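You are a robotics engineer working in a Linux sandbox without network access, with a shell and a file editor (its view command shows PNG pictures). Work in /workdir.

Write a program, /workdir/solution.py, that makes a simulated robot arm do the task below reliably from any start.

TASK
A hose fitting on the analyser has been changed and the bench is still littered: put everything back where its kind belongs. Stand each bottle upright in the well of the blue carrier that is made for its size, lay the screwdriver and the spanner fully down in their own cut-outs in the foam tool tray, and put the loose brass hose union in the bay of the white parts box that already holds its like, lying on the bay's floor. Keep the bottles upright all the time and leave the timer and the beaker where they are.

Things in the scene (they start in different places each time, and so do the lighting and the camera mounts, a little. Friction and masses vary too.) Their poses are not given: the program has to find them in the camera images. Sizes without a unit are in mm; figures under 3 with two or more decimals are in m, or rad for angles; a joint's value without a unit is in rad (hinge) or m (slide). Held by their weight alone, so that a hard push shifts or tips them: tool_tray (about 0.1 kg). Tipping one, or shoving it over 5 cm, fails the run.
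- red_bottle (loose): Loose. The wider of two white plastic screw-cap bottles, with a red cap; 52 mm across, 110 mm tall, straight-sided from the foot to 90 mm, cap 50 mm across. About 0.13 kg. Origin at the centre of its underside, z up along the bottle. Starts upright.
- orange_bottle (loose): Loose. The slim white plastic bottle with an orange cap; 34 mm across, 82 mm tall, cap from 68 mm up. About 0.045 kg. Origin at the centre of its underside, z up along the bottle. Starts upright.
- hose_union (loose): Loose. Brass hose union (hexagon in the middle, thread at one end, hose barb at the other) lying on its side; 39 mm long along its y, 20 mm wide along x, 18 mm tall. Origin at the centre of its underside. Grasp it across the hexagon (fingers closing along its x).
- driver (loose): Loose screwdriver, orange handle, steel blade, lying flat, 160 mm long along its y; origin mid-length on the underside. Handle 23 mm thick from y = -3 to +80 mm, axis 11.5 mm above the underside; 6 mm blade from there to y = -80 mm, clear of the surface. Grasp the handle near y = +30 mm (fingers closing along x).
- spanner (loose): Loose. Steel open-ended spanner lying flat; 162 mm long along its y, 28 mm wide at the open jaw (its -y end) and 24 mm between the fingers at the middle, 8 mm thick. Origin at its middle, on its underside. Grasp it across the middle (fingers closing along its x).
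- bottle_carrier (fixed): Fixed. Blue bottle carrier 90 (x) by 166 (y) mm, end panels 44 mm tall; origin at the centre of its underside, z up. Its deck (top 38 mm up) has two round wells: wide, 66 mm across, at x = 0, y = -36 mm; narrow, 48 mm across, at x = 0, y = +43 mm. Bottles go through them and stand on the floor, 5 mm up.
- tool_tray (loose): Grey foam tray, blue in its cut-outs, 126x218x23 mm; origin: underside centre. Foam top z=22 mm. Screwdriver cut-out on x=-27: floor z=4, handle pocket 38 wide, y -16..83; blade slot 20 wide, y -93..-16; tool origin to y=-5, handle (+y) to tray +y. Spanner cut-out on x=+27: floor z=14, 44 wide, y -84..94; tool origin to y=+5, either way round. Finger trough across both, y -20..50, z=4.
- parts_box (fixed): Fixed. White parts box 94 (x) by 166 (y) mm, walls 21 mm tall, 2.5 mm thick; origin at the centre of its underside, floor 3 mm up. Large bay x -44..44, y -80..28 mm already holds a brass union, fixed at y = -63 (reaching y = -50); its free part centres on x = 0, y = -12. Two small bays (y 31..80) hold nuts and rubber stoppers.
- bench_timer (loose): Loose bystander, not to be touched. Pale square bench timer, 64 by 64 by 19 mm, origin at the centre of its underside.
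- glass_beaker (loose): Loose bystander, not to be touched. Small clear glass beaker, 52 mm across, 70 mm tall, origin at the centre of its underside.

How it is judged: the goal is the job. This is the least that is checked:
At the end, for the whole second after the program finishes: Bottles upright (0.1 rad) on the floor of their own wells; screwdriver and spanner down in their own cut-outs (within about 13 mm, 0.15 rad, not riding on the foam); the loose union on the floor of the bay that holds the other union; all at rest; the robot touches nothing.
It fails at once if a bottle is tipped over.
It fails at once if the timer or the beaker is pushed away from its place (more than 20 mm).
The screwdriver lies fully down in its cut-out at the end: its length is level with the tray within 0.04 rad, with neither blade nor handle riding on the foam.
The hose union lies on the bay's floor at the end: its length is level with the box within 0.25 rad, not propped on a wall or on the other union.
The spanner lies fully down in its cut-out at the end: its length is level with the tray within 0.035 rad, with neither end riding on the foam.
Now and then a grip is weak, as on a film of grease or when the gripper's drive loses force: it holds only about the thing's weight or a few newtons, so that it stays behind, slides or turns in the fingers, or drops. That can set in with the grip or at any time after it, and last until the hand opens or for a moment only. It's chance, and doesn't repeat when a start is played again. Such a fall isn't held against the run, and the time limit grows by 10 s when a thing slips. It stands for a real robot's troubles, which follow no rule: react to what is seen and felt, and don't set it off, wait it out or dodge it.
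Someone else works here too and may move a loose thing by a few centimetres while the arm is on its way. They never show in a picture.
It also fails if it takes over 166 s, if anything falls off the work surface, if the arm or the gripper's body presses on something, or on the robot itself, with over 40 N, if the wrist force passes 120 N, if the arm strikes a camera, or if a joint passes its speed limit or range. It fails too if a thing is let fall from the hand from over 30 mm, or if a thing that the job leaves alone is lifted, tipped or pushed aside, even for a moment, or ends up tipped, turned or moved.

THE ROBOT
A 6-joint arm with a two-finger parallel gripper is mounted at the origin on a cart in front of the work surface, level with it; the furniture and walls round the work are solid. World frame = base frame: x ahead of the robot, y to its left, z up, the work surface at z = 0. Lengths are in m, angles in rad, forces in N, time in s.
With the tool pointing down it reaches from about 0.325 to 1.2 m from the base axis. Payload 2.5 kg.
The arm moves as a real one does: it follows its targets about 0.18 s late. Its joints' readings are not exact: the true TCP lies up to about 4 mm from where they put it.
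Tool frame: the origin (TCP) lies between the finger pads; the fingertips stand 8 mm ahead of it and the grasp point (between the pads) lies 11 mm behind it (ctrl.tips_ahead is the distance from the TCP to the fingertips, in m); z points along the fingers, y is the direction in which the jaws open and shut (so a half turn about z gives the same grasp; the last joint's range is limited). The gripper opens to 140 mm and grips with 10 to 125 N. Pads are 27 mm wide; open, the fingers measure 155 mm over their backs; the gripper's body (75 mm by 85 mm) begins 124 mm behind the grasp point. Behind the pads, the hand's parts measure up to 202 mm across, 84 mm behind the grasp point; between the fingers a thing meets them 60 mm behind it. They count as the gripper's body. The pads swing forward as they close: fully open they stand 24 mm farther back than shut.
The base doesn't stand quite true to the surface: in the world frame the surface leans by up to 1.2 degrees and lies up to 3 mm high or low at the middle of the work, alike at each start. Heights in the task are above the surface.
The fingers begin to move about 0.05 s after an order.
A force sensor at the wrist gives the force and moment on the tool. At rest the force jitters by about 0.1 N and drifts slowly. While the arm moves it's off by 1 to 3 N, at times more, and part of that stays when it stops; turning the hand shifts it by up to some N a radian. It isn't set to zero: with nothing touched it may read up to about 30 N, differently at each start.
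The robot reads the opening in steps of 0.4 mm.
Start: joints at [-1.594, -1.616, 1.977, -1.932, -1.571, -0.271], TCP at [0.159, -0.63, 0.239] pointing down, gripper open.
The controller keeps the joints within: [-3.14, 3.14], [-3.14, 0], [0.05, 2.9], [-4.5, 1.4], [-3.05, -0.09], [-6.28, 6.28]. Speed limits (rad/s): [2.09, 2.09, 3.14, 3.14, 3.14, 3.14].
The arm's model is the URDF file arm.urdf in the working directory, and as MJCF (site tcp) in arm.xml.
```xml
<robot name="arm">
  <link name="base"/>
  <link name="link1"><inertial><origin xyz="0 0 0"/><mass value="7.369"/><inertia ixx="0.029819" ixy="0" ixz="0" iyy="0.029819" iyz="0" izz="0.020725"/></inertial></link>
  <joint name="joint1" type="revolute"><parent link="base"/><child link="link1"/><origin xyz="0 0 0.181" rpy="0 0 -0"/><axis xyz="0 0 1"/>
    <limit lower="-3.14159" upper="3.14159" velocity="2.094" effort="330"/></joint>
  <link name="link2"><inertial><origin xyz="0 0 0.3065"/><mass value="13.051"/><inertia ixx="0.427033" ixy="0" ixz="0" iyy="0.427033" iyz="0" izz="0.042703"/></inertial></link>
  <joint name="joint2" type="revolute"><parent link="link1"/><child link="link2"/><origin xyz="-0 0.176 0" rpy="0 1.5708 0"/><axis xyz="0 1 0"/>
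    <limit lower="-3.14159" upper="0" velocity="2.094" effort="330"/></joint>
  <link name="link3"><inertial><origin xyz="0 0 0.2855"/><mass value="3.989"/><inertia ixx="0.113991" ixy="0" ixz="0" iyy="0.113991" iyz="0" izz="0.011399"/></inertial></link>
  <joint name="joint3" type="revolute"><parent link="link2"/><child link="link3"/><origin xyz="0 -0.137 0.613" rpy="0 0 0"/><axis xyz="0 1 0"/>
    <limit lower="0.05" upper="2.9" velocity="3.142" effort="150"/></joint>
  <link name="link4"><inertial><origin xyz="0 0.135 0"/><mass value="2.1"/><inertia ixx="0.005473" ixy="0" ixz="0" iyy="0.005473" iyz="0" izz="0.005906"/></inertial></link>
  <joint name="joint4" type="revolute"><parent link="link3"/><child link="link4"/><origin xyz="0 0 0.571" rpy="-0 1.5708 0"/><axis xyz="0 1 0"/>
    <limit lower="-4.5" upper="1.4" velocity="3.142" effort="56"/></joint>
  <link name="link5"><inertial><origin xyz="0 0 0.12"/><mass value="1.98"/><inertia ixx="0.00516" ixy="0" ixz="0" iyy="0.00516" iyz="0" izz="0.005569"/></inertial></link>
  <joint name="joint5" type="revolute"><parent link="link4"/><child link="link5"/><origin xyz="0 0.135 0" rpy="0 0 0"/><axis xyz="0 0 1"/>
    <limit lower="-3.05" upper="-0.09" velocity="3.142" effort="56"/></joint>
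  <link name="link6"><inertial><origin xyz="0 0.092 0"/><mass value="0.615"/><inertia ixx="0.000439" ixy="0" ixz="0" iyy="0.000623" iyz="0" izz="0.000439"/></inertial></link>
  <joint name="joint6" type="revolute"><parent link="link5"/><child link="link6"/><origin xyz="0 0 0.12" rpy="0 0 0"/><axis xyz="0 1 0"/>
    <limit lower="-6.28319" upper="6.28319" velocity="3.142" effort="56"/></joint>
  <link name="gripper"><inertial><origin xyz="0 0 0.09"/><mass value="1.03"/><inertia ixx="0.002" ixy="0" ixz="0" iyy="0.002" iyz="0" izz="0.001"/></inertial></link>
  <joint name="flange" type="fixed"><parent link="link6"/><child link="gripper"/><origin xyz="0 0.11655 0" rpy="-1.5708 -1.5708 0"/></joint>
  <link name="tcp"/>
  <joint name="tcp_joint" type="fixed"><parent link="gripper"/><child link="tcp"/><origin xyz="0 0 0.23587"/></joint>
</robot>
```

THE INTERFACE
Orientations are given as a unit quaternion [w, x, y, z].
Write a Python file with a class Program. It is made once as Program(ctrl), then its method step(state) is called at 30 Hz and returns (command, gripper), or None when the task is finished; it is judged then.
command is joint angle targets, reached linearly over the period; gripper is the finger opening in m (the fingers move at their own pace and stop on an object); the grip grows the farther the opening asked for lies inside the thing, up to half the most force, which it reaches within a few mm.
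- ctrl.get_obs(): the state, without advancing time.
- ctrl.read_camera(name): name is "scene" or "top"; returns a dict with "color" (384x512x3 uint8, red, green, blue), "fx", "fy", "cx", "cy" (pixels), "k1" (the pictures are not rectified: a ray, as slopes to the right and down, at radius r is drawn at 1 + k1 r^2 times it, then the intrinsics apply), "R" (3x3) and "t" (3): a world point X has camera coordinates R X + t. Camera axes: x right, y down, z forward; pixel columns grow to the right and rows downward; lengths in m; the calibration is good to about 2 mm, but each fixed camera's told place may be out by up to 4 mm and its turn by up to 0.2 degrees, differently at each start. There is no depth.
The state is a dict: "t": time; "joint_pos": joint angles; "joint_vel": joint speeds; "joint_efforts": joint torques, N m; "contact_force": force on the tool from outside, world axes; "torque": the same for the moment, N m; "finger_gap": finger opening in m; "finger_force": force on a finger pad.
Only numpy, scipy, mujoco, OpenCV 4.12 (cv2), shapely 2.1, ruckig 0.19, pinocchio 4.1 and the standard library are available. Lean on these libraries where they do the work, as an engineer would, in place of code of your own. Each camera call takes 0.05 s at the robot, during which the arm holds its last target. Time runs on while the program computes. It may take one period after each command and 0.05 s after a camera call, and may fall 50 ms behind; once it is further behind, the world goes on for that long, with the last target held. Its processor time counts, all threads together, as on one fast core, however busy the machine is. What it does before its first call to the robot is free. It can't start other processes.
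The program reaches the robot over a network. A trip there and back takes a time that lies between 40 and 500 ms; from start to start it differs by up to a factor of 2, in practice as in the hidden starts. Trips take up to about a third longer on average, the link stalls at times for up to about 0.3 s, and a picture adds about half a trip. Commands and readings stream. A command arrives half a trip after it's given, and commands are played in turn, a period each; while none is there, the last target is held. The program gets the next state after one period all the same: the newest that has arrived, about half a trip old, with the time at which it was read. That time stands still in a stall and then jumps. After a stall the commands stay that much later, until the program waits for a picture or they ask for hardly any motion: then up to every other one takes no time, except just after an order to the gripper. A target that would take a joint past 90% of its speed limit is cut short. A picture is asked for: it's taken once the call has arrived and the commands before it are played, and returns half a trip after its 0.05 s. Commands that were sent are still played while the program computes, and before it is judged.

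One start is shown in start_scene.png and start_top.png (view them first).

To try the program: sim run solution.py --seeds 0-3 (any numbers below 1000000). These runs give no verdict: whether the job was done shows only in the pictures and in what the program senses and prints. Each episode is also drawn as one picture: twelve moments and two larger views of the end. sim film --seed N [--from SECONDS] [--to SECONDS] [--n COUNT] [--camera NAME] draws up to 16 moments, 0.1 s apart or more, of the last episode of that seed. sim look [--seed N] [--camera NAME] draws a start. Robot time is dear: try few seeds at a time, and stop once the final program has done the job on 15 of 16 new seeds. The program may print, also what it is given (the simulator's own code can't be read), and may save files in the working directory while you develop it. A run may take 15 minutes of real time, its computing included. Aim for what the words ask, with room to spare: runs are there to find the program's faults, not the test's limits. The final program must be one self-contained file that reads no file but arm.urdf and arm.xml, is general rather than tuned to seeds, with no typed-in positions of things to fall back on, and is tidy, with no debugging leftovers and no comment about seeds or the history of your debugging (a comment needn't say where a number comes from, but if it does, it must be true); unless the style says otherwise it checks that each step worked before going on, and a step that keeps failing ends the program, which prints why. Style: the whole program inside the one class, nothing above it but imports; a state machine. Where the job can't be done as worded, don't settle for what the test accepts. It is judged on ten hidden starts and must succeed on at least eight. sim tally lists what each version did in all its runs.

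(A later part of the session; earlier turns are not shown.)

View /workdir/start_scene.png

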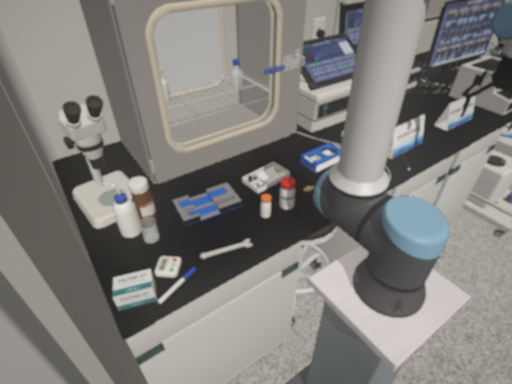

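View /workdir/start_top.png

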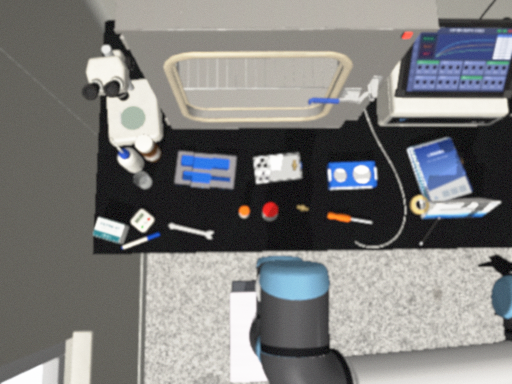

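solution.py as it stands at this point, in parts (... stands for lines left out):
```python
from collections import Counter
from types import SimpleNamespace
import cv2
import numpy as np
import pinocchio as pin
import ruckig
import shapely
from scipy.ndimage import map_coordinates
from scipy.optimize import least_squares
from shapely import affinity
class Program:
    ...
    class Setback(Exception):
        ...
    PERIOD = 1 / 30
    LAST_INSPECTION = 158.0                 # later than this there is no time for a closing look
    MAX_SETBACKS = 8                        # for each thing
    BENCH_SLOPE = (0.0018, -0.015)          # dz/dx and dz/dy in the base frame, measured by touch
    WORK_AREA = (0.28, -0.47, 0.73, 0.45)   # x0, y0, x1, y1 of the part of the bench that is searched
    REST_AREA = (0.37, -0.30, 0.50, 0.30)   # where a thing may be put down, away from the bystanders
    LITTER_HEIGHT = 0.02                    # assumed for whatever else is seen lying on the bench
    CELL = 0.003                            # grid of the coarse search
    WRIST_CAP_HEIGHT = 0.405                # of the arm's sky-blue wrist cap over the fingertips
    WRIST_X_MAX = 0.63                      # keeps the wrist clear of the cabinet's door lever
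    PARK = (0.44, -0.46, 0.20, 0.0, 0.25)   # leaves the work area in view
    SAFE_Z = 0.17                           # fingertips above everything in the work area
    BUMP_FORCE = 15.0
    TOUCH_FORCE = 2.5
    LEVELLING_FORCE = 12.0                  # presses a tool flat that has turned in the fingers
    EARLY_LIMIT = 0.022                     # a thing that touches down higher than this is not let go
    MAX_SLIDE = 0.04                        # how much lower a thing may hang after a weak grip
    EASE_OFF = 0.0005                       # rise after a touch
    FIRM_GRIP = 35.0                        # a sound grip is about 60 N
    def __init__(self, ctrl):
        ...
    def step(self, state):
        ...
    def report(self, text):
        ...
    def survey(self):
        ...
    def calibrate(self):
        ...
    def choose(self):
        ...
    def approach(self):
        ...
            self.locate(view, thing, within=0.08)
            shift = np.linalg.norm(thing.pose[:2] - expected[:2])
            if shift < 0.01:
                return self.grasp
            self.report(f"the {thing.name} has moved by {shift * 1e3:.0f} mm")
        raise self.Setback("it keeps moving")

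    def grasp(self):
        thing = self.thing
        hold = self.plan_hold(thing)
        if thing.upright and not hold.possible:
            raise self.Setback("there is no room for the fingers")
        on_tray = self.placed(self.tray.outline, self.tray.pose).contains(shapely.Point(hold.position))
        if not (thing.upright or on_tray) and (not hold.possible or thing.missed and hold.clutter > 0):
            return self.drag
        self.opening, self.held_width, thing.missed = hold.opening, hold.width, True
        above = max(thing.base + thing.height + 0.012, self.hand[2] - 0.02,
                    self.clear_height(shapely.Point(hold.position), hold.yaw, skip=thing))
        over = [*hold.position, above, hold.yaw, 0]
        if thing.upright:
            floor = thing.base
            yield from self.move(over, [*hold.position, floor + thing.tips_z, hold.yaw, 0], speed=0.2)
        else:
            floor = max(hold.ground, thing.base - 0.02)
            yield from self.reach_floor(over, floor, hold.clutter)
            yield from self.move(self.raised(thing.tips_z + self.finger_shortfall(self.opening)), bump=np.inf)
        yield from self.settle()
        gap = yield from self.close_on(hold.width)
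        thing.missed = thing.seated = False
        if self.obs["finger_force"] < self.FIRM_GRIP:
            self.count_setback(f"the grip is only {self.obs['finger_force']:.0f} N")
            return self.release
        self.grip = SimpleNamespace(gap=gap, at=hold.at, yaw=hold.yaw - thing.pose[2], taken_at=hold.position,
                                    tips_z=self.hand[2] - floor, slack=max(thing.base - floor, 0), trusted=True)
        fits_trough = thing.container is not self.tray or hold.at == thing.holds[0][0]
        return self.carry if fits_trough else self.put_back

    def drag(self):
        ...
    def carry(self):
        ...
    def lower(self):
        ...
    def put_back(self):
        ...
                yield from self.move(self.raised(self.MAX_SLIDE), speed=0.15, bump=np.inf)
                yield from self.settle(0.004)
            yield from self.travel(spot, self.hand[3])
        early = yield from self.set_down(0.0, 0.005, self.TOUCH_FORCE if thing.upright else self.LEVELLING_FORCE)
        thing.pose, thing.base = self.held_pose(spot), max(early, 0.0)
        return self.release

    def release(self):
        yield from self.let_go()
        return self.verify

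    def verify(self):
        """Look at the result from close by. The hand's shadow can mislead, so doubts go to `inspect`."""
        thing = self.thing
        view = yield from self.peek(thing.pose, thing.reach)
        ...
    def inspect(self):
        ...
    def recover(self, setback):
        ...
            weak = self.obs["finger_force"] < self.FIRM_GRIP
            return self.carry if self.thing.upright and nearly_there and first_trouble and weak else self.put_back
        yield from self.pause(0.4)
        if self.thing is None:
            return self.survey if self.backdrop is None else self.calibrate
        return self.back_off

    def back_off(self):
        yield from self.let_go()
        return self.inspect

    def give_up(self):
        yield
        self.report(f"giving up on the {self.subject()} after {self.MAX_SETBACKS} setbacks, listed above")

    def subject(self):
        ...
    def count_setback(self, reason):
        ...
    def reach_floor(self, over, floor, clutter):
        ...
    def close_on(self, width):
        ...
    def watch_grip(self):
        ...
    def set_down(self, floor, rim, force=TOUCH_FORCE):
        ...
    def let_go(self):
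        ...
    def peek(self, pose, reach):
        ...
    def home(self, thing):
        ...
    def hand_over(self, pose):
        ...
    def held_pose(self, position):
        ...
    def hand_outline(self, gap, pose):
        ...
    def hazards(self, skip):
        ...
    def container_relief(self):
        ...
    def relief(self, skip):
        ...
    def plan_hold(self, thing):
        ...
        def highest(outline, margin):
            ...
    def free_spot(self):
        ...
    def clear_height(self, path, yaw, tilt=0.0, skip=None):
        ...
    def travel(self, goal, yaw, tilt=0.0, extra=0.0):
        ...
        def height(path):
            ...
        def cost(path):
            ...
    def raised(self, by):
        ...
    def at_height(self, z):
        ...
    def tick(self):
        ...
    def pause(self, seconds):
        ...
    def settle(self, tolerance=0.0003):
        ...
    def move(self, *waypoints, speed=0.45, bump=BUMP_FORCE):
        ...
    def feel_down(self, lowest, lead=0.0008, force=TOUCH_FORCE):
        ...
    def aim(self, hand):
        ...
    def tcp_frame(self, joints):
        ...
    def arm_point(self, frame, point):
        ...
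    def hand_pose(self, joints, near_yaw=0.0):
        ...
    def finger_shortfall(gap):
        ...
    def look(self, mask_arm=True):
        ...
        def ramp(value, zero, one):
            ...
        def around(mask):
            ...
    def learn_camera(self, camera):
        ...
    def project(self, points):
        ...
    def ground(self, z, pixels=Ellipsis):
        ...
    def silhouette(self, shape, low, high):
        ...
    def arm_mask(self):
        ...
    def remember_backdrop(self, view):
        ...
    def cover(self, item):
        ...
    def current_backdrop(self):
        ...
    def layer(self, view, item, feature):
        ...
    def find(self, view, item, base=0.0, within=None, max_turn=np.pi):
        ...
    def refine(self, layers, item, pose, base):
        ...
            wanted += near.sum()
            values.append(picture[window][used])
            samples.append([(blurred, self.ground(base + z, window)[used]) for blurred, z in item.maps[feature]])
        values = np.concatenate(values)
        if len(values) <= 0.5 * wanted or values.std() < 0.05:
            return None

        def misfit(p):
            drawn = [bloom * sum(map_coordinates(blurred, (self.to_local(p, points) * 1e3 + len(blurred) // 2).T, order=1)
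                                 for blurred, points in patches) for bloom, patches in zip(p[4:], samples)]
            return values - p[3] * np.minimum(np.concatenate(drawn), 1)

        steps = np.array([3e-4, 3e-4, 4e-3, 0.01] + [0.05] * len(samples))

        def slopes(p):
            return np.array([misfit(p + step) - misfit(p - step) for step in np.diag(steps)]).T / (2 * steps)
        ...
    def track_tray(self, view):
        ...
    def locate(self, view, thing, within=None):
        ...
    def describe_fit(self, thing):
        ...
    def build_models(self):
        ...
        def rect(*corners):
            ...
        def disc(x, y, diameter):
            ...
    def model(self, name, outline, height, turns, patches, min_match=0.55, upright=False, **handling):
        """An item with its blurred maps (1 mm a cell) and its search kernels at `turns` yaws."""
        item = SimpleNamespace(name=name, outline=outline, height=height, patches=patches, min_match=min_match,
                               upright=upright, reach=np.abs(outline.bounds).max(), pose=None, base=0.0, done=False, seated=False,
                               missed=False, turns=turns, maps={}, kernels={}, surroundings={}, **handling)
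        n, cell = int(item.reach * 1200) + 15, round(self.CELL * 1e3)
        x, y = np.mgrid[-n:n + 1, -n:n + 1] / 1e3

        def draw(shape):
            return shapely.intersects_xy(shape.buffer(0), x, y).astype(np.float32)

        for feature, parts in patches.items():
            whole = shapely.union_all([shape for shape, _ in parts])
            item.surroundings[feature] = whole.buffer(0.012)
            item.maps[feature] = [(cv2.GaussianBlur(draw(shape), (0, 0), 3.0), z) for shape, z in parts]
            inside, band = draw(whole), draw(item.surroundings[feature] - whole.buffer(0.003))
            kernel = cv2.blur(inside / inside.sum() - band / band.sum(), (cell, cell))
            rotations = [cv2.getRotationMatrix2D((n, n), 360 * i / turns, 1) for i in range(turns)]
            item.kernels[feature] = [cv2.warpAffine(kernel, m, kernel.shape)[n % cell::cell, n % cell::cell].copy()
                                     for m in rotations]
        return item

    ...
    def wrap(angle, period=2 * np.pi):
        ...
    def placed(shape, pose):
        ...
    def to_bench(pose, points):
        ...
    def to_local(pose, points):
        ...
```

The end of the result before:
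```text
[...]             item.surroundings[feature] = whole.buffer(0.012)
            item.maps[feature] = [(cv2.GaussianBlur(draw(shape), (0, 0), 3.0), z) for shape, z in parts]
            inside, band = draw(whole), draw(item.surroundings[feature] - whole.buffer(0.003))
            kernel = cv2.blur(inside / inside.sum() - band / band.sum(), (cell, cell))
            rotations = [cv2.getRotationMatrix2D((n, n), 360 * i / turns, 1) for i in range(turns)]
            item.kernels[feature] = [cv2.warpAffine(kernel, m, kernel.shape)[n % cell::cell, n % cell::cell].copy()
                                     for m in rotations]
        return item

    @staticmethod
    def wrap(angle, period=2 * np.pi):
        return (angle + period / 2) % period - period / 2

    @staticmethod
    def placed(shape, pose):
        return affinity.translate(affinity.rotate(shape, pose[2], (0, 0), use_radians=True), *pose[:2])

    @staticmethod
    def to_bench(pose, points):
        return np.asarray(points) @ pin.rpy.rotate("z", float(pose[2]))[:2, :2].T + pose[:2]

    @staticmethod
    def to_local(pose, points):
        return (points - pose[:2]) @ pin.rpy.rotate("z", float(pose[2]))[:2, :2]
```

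```bash
cd /workdir && cat > /tmp/e.py <<'EOF'
s = open('solution.py').read()
def rep(a, b):
    global s
    assert s.count(a) == 1, a
    s = s.replace(a, b)
rep('''        def misfit(p):
            drawn = [bloom * sum(map_coordinates(blurred, (self.to_local(p, points) * 1e3 + len(blurred) // 2).T, order=1)
                                 for blurred, points in patches) for bloom, patches in zip(p[4:], samples)]
''', '''        def sample(blurred, local):
            return map_coordinates(blurred, (local * 1e3 + len(blurred) // 2).T, order=1)

        def misfit(p):
            drawn = [bloom * sum(sample(blurred, self.to_local(p, points)) for blurred, points in patches)
                     for bloom, patches in zip(p[4:], samples)]
''')
rep('''        """An item with its blurred maps (1 mm a cell) and its search kernels at `turns` yaws."""
        item = SimpleNamespace(name=name, outline=outline, height=height, patches=patches, min_match=min_match,
                               upright=upright, reach=np.abs(outline.bounds).max(), pose=None, base=0.0, done=False, seated=False,
                               missed=False, turns=turns, maps={}, kernels={}, surroundings={}, **handling)
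''', '''        """An item with its blurred maps (1 mm a cell) and its search kernels at `turns` yaws.

        base: the height it rests at; missed: the last grasp did not get hold of it;
        seated: it was felt to touch down in its place; done: it was then seen there.
        """
        item = SimpleNamespace(name=name, outline=outline, height=height, upright=upright, patches=patches,
                               reach=np.abs(outline.bounds).max(), min_match=min_match, turns=turns,
                               maps={}, kernels={}, surroundings={},
                               pose=None, base=0.0, missed=False, seated=False, done=False, **handling)
''')
rep('''    def grasp(self):
        thing = self.thing
''', '''    def grasp(self):
        """Close the fingers on the thing and note how it sits in the hand.

        Of the grip, `slack` is how much lower than expected the thing may touch down, and `trusted`
        means that it has never weakened, so that the thing hangs as it was taken.
        """
        thing = self.thing
''')
rep('''    def release(self):
        yield from''', '''    def release(self):
        """Leave the thing where it rests."""
        yield from''')
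rep('''    def back_off(self):
        yield from''', '''    def back_off(self):
        """Rise out of the trouble with an empty hand."""
        yield from''')
open('solution.py', 'w').write(s)
EOF
python3 /tmp/e.py && awk 'length>120' solution.py; python3 -m pyflakes solution.py 2>&1 | head; sim run solution.py --seeds 100-103
```

```text
seed 100: ran (82.89 s, 2.02 s of it while the program computed)
  peaks (forces smoothed over 0.04 s; joint_speed as a share of its limit): {'wrist_N': 22.14, 'joint_speed': 0.61}
  printed:
       5.3 s  camera-to-arm offsets [[-1.8, -3.9], [-2.8, -5.3]] mm
      18.0 s  the orange bottle is in place, off by (0.5, -0.4) mm, 0.00 rad
      31.9 s  the red bottle is in place, off by (-1.1, -0.3) mm, 0.00 rad
      48.5 s  the hose union is in place, off by (-2.1, -1.3) mm, 0.03 rad
      61.6 s  the spanner is in place, off by (-0.9, 1.3) mm, -0.01 rad
      77.8 s  the screwdriver is in place, off by (-0.5, -0.2) mm, 0.01 rad
      80.9 s  finished: red bottle off by (-1.3, -0.7) mm, 0.00 rad; orange bottle off by (0.3, -0.7) mm, 0.00 rad; hose union off by (-2.2, -1.4) mm, 0.03 rad; spanner off by (-1.0, 1.0) mm, -0.01 rad; screwdriver off by (-0.5, 0.0) mm, 0.01 rad
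seed 101: ran (103.62 s, 2.15 s of it while the program computed)
  peaks (forces smoothed over 0.04 s; joint_speed as a share of its limit): {'wrist_N': 30.57, 'joint_speed': 0.72}
  printed:
       5.5 s  camera-to-arm offsets [[-1.0, 1.2], [-1.9, -0.6]] mm
      18.8 s  the orange bottle is in place, off by (1.8, 0.4) mm, 0.00 rad
      23.9 s  red bottle: the grip has weakened
      41.5 s  the red bottle is in place, off by (4.7, 0.4) mm, 0.00 rad
      59.0 s  the hose union is in place, off by (0.0, 4.7) mm, -0.02 rad
      72.8 s  the spanner is in place, off by (1.1, 0.8) mm, 0.00 rad
      80.0 s  screwdriver: the grip has weakened
      99.1 s  the screwdriver is in place, off by (0.4, -0.1) mm, 0.00 rad
     101.6 s  finished: red bottle off by (3.7, -1.2) mm, 0.00 rad; orange bottle off by (0.6, -0.8) mm, 0.00 rad; hose union off by (0.2, 5.0) mm, -0.02 rad; spanner off by (1.0, 0.8) mm, 0.00 rad; screwdriver off by (0.4, -0.1) mm, 0.00 rad
seed 102: ran (85.08 s, 2.0 s of it while the program computed)
  peaks (forces smoothed over 0.04 s; joint_speed as a share of its limit): {'wrist_N': 24.69, 'joint_speed': 0.72}; upsets: ['red_bottle was moved 26 mm at 4.3 s']
  printed:
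       5.4 s  camera-to-arm offsets [[3.8, 3.5], [3.0, 3.1]] mm
      18.8 s  the orange bottle is in place, off by (-0.0, -0.4) mm, 0.00 rad
      20.3 s  the red bottle has moved by 26 mm
      32.8 s  the red bottle is in place, off by (-0.4, 0.0) mm, 0.00 rad
      50.2 s  the hose union is in place, off by (-2.1, -1.7) mm, -0.07 rad
      64.4 s  the spanner is in place, off by (0.5, -0.7) mm, 0.00 rad
      81.0 s  the screwdriver is in place, off by (1.4, 0.8) mm, 0.00 rad
      83.1 s  finished: red bottle off by (-0.4, 0.1) mm, 0.00 rad; orange bottle off by (-0.1, -0.5) mm, 0.00 rad; hose union off by (-1.9, -1.7) mm, -0.07 rad; spanner off by (0.4, -0.7) mm, 0.00 rad; screwdriver off by (1.4, 0.8) mm, 0.00 rad
seed 103: ran (83.98 s, 1.79 s of it while the program computed)
  peaks (forces smoothed over 0.04 s; joint_speed as a share of its limit): {'wrist_N': 22.6, 'joint_speed': 0.66}; upsets: ['red_bottle was moved 18 mm at 4.1 s']
  printed:
       5.3 s  camera-to-arm offsets [[-2.7, 9.0], [-2.5, 6.4]] mm
      18.0 s  the orange bottle is in place, off by (1.7, -1.3) mm, 0.00 rad
      19.8 s  the red bottle has moved by 18 mm
      33.9 s  the red bottle is in place, off by (3.8, -0.9) mm, 0.00 rad
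      49.6 s  the hose union is in place, off by (0.8, -1.6) mm, -0.04 rad
      62.3 s  the spanner is in place, off by (1.7, 0.7) mm, -0.01 rad
      78.9 s  the screwdriver is in place, off by (0.9, -0.4) mm, 0.01 rad
      82.0 s  finished: red bottle off by (3.8, -1.0) mm, 0.00 rad; orange bottle off by (1.3, -0.1) mm, 0.00 rad; hose union off by (0.9, -1.4) mm, -0.05 rad; spanner off by (1.6, 0.5) mm, -0.00 rad; screwdriver off by (1.0, 0.5) mm, 0.00 rad
seed 100 drawn, picture: /workdir/pics/film_58_100.png
seed 101 drawn, picture: /workdir/pics/film_58_101.png
seed 102 drawn, picture: /workdir/pics/film_58_102.png
seed 103 drawn, picture: /workdir/pics/film_58_103.png
4 run
```

View /workdir/pics/film_58_100.png

View /workdir/pics/film_58_101.png

View /workdir/pics/film_58_102.png

View /workdir/pics/film_58_103.png

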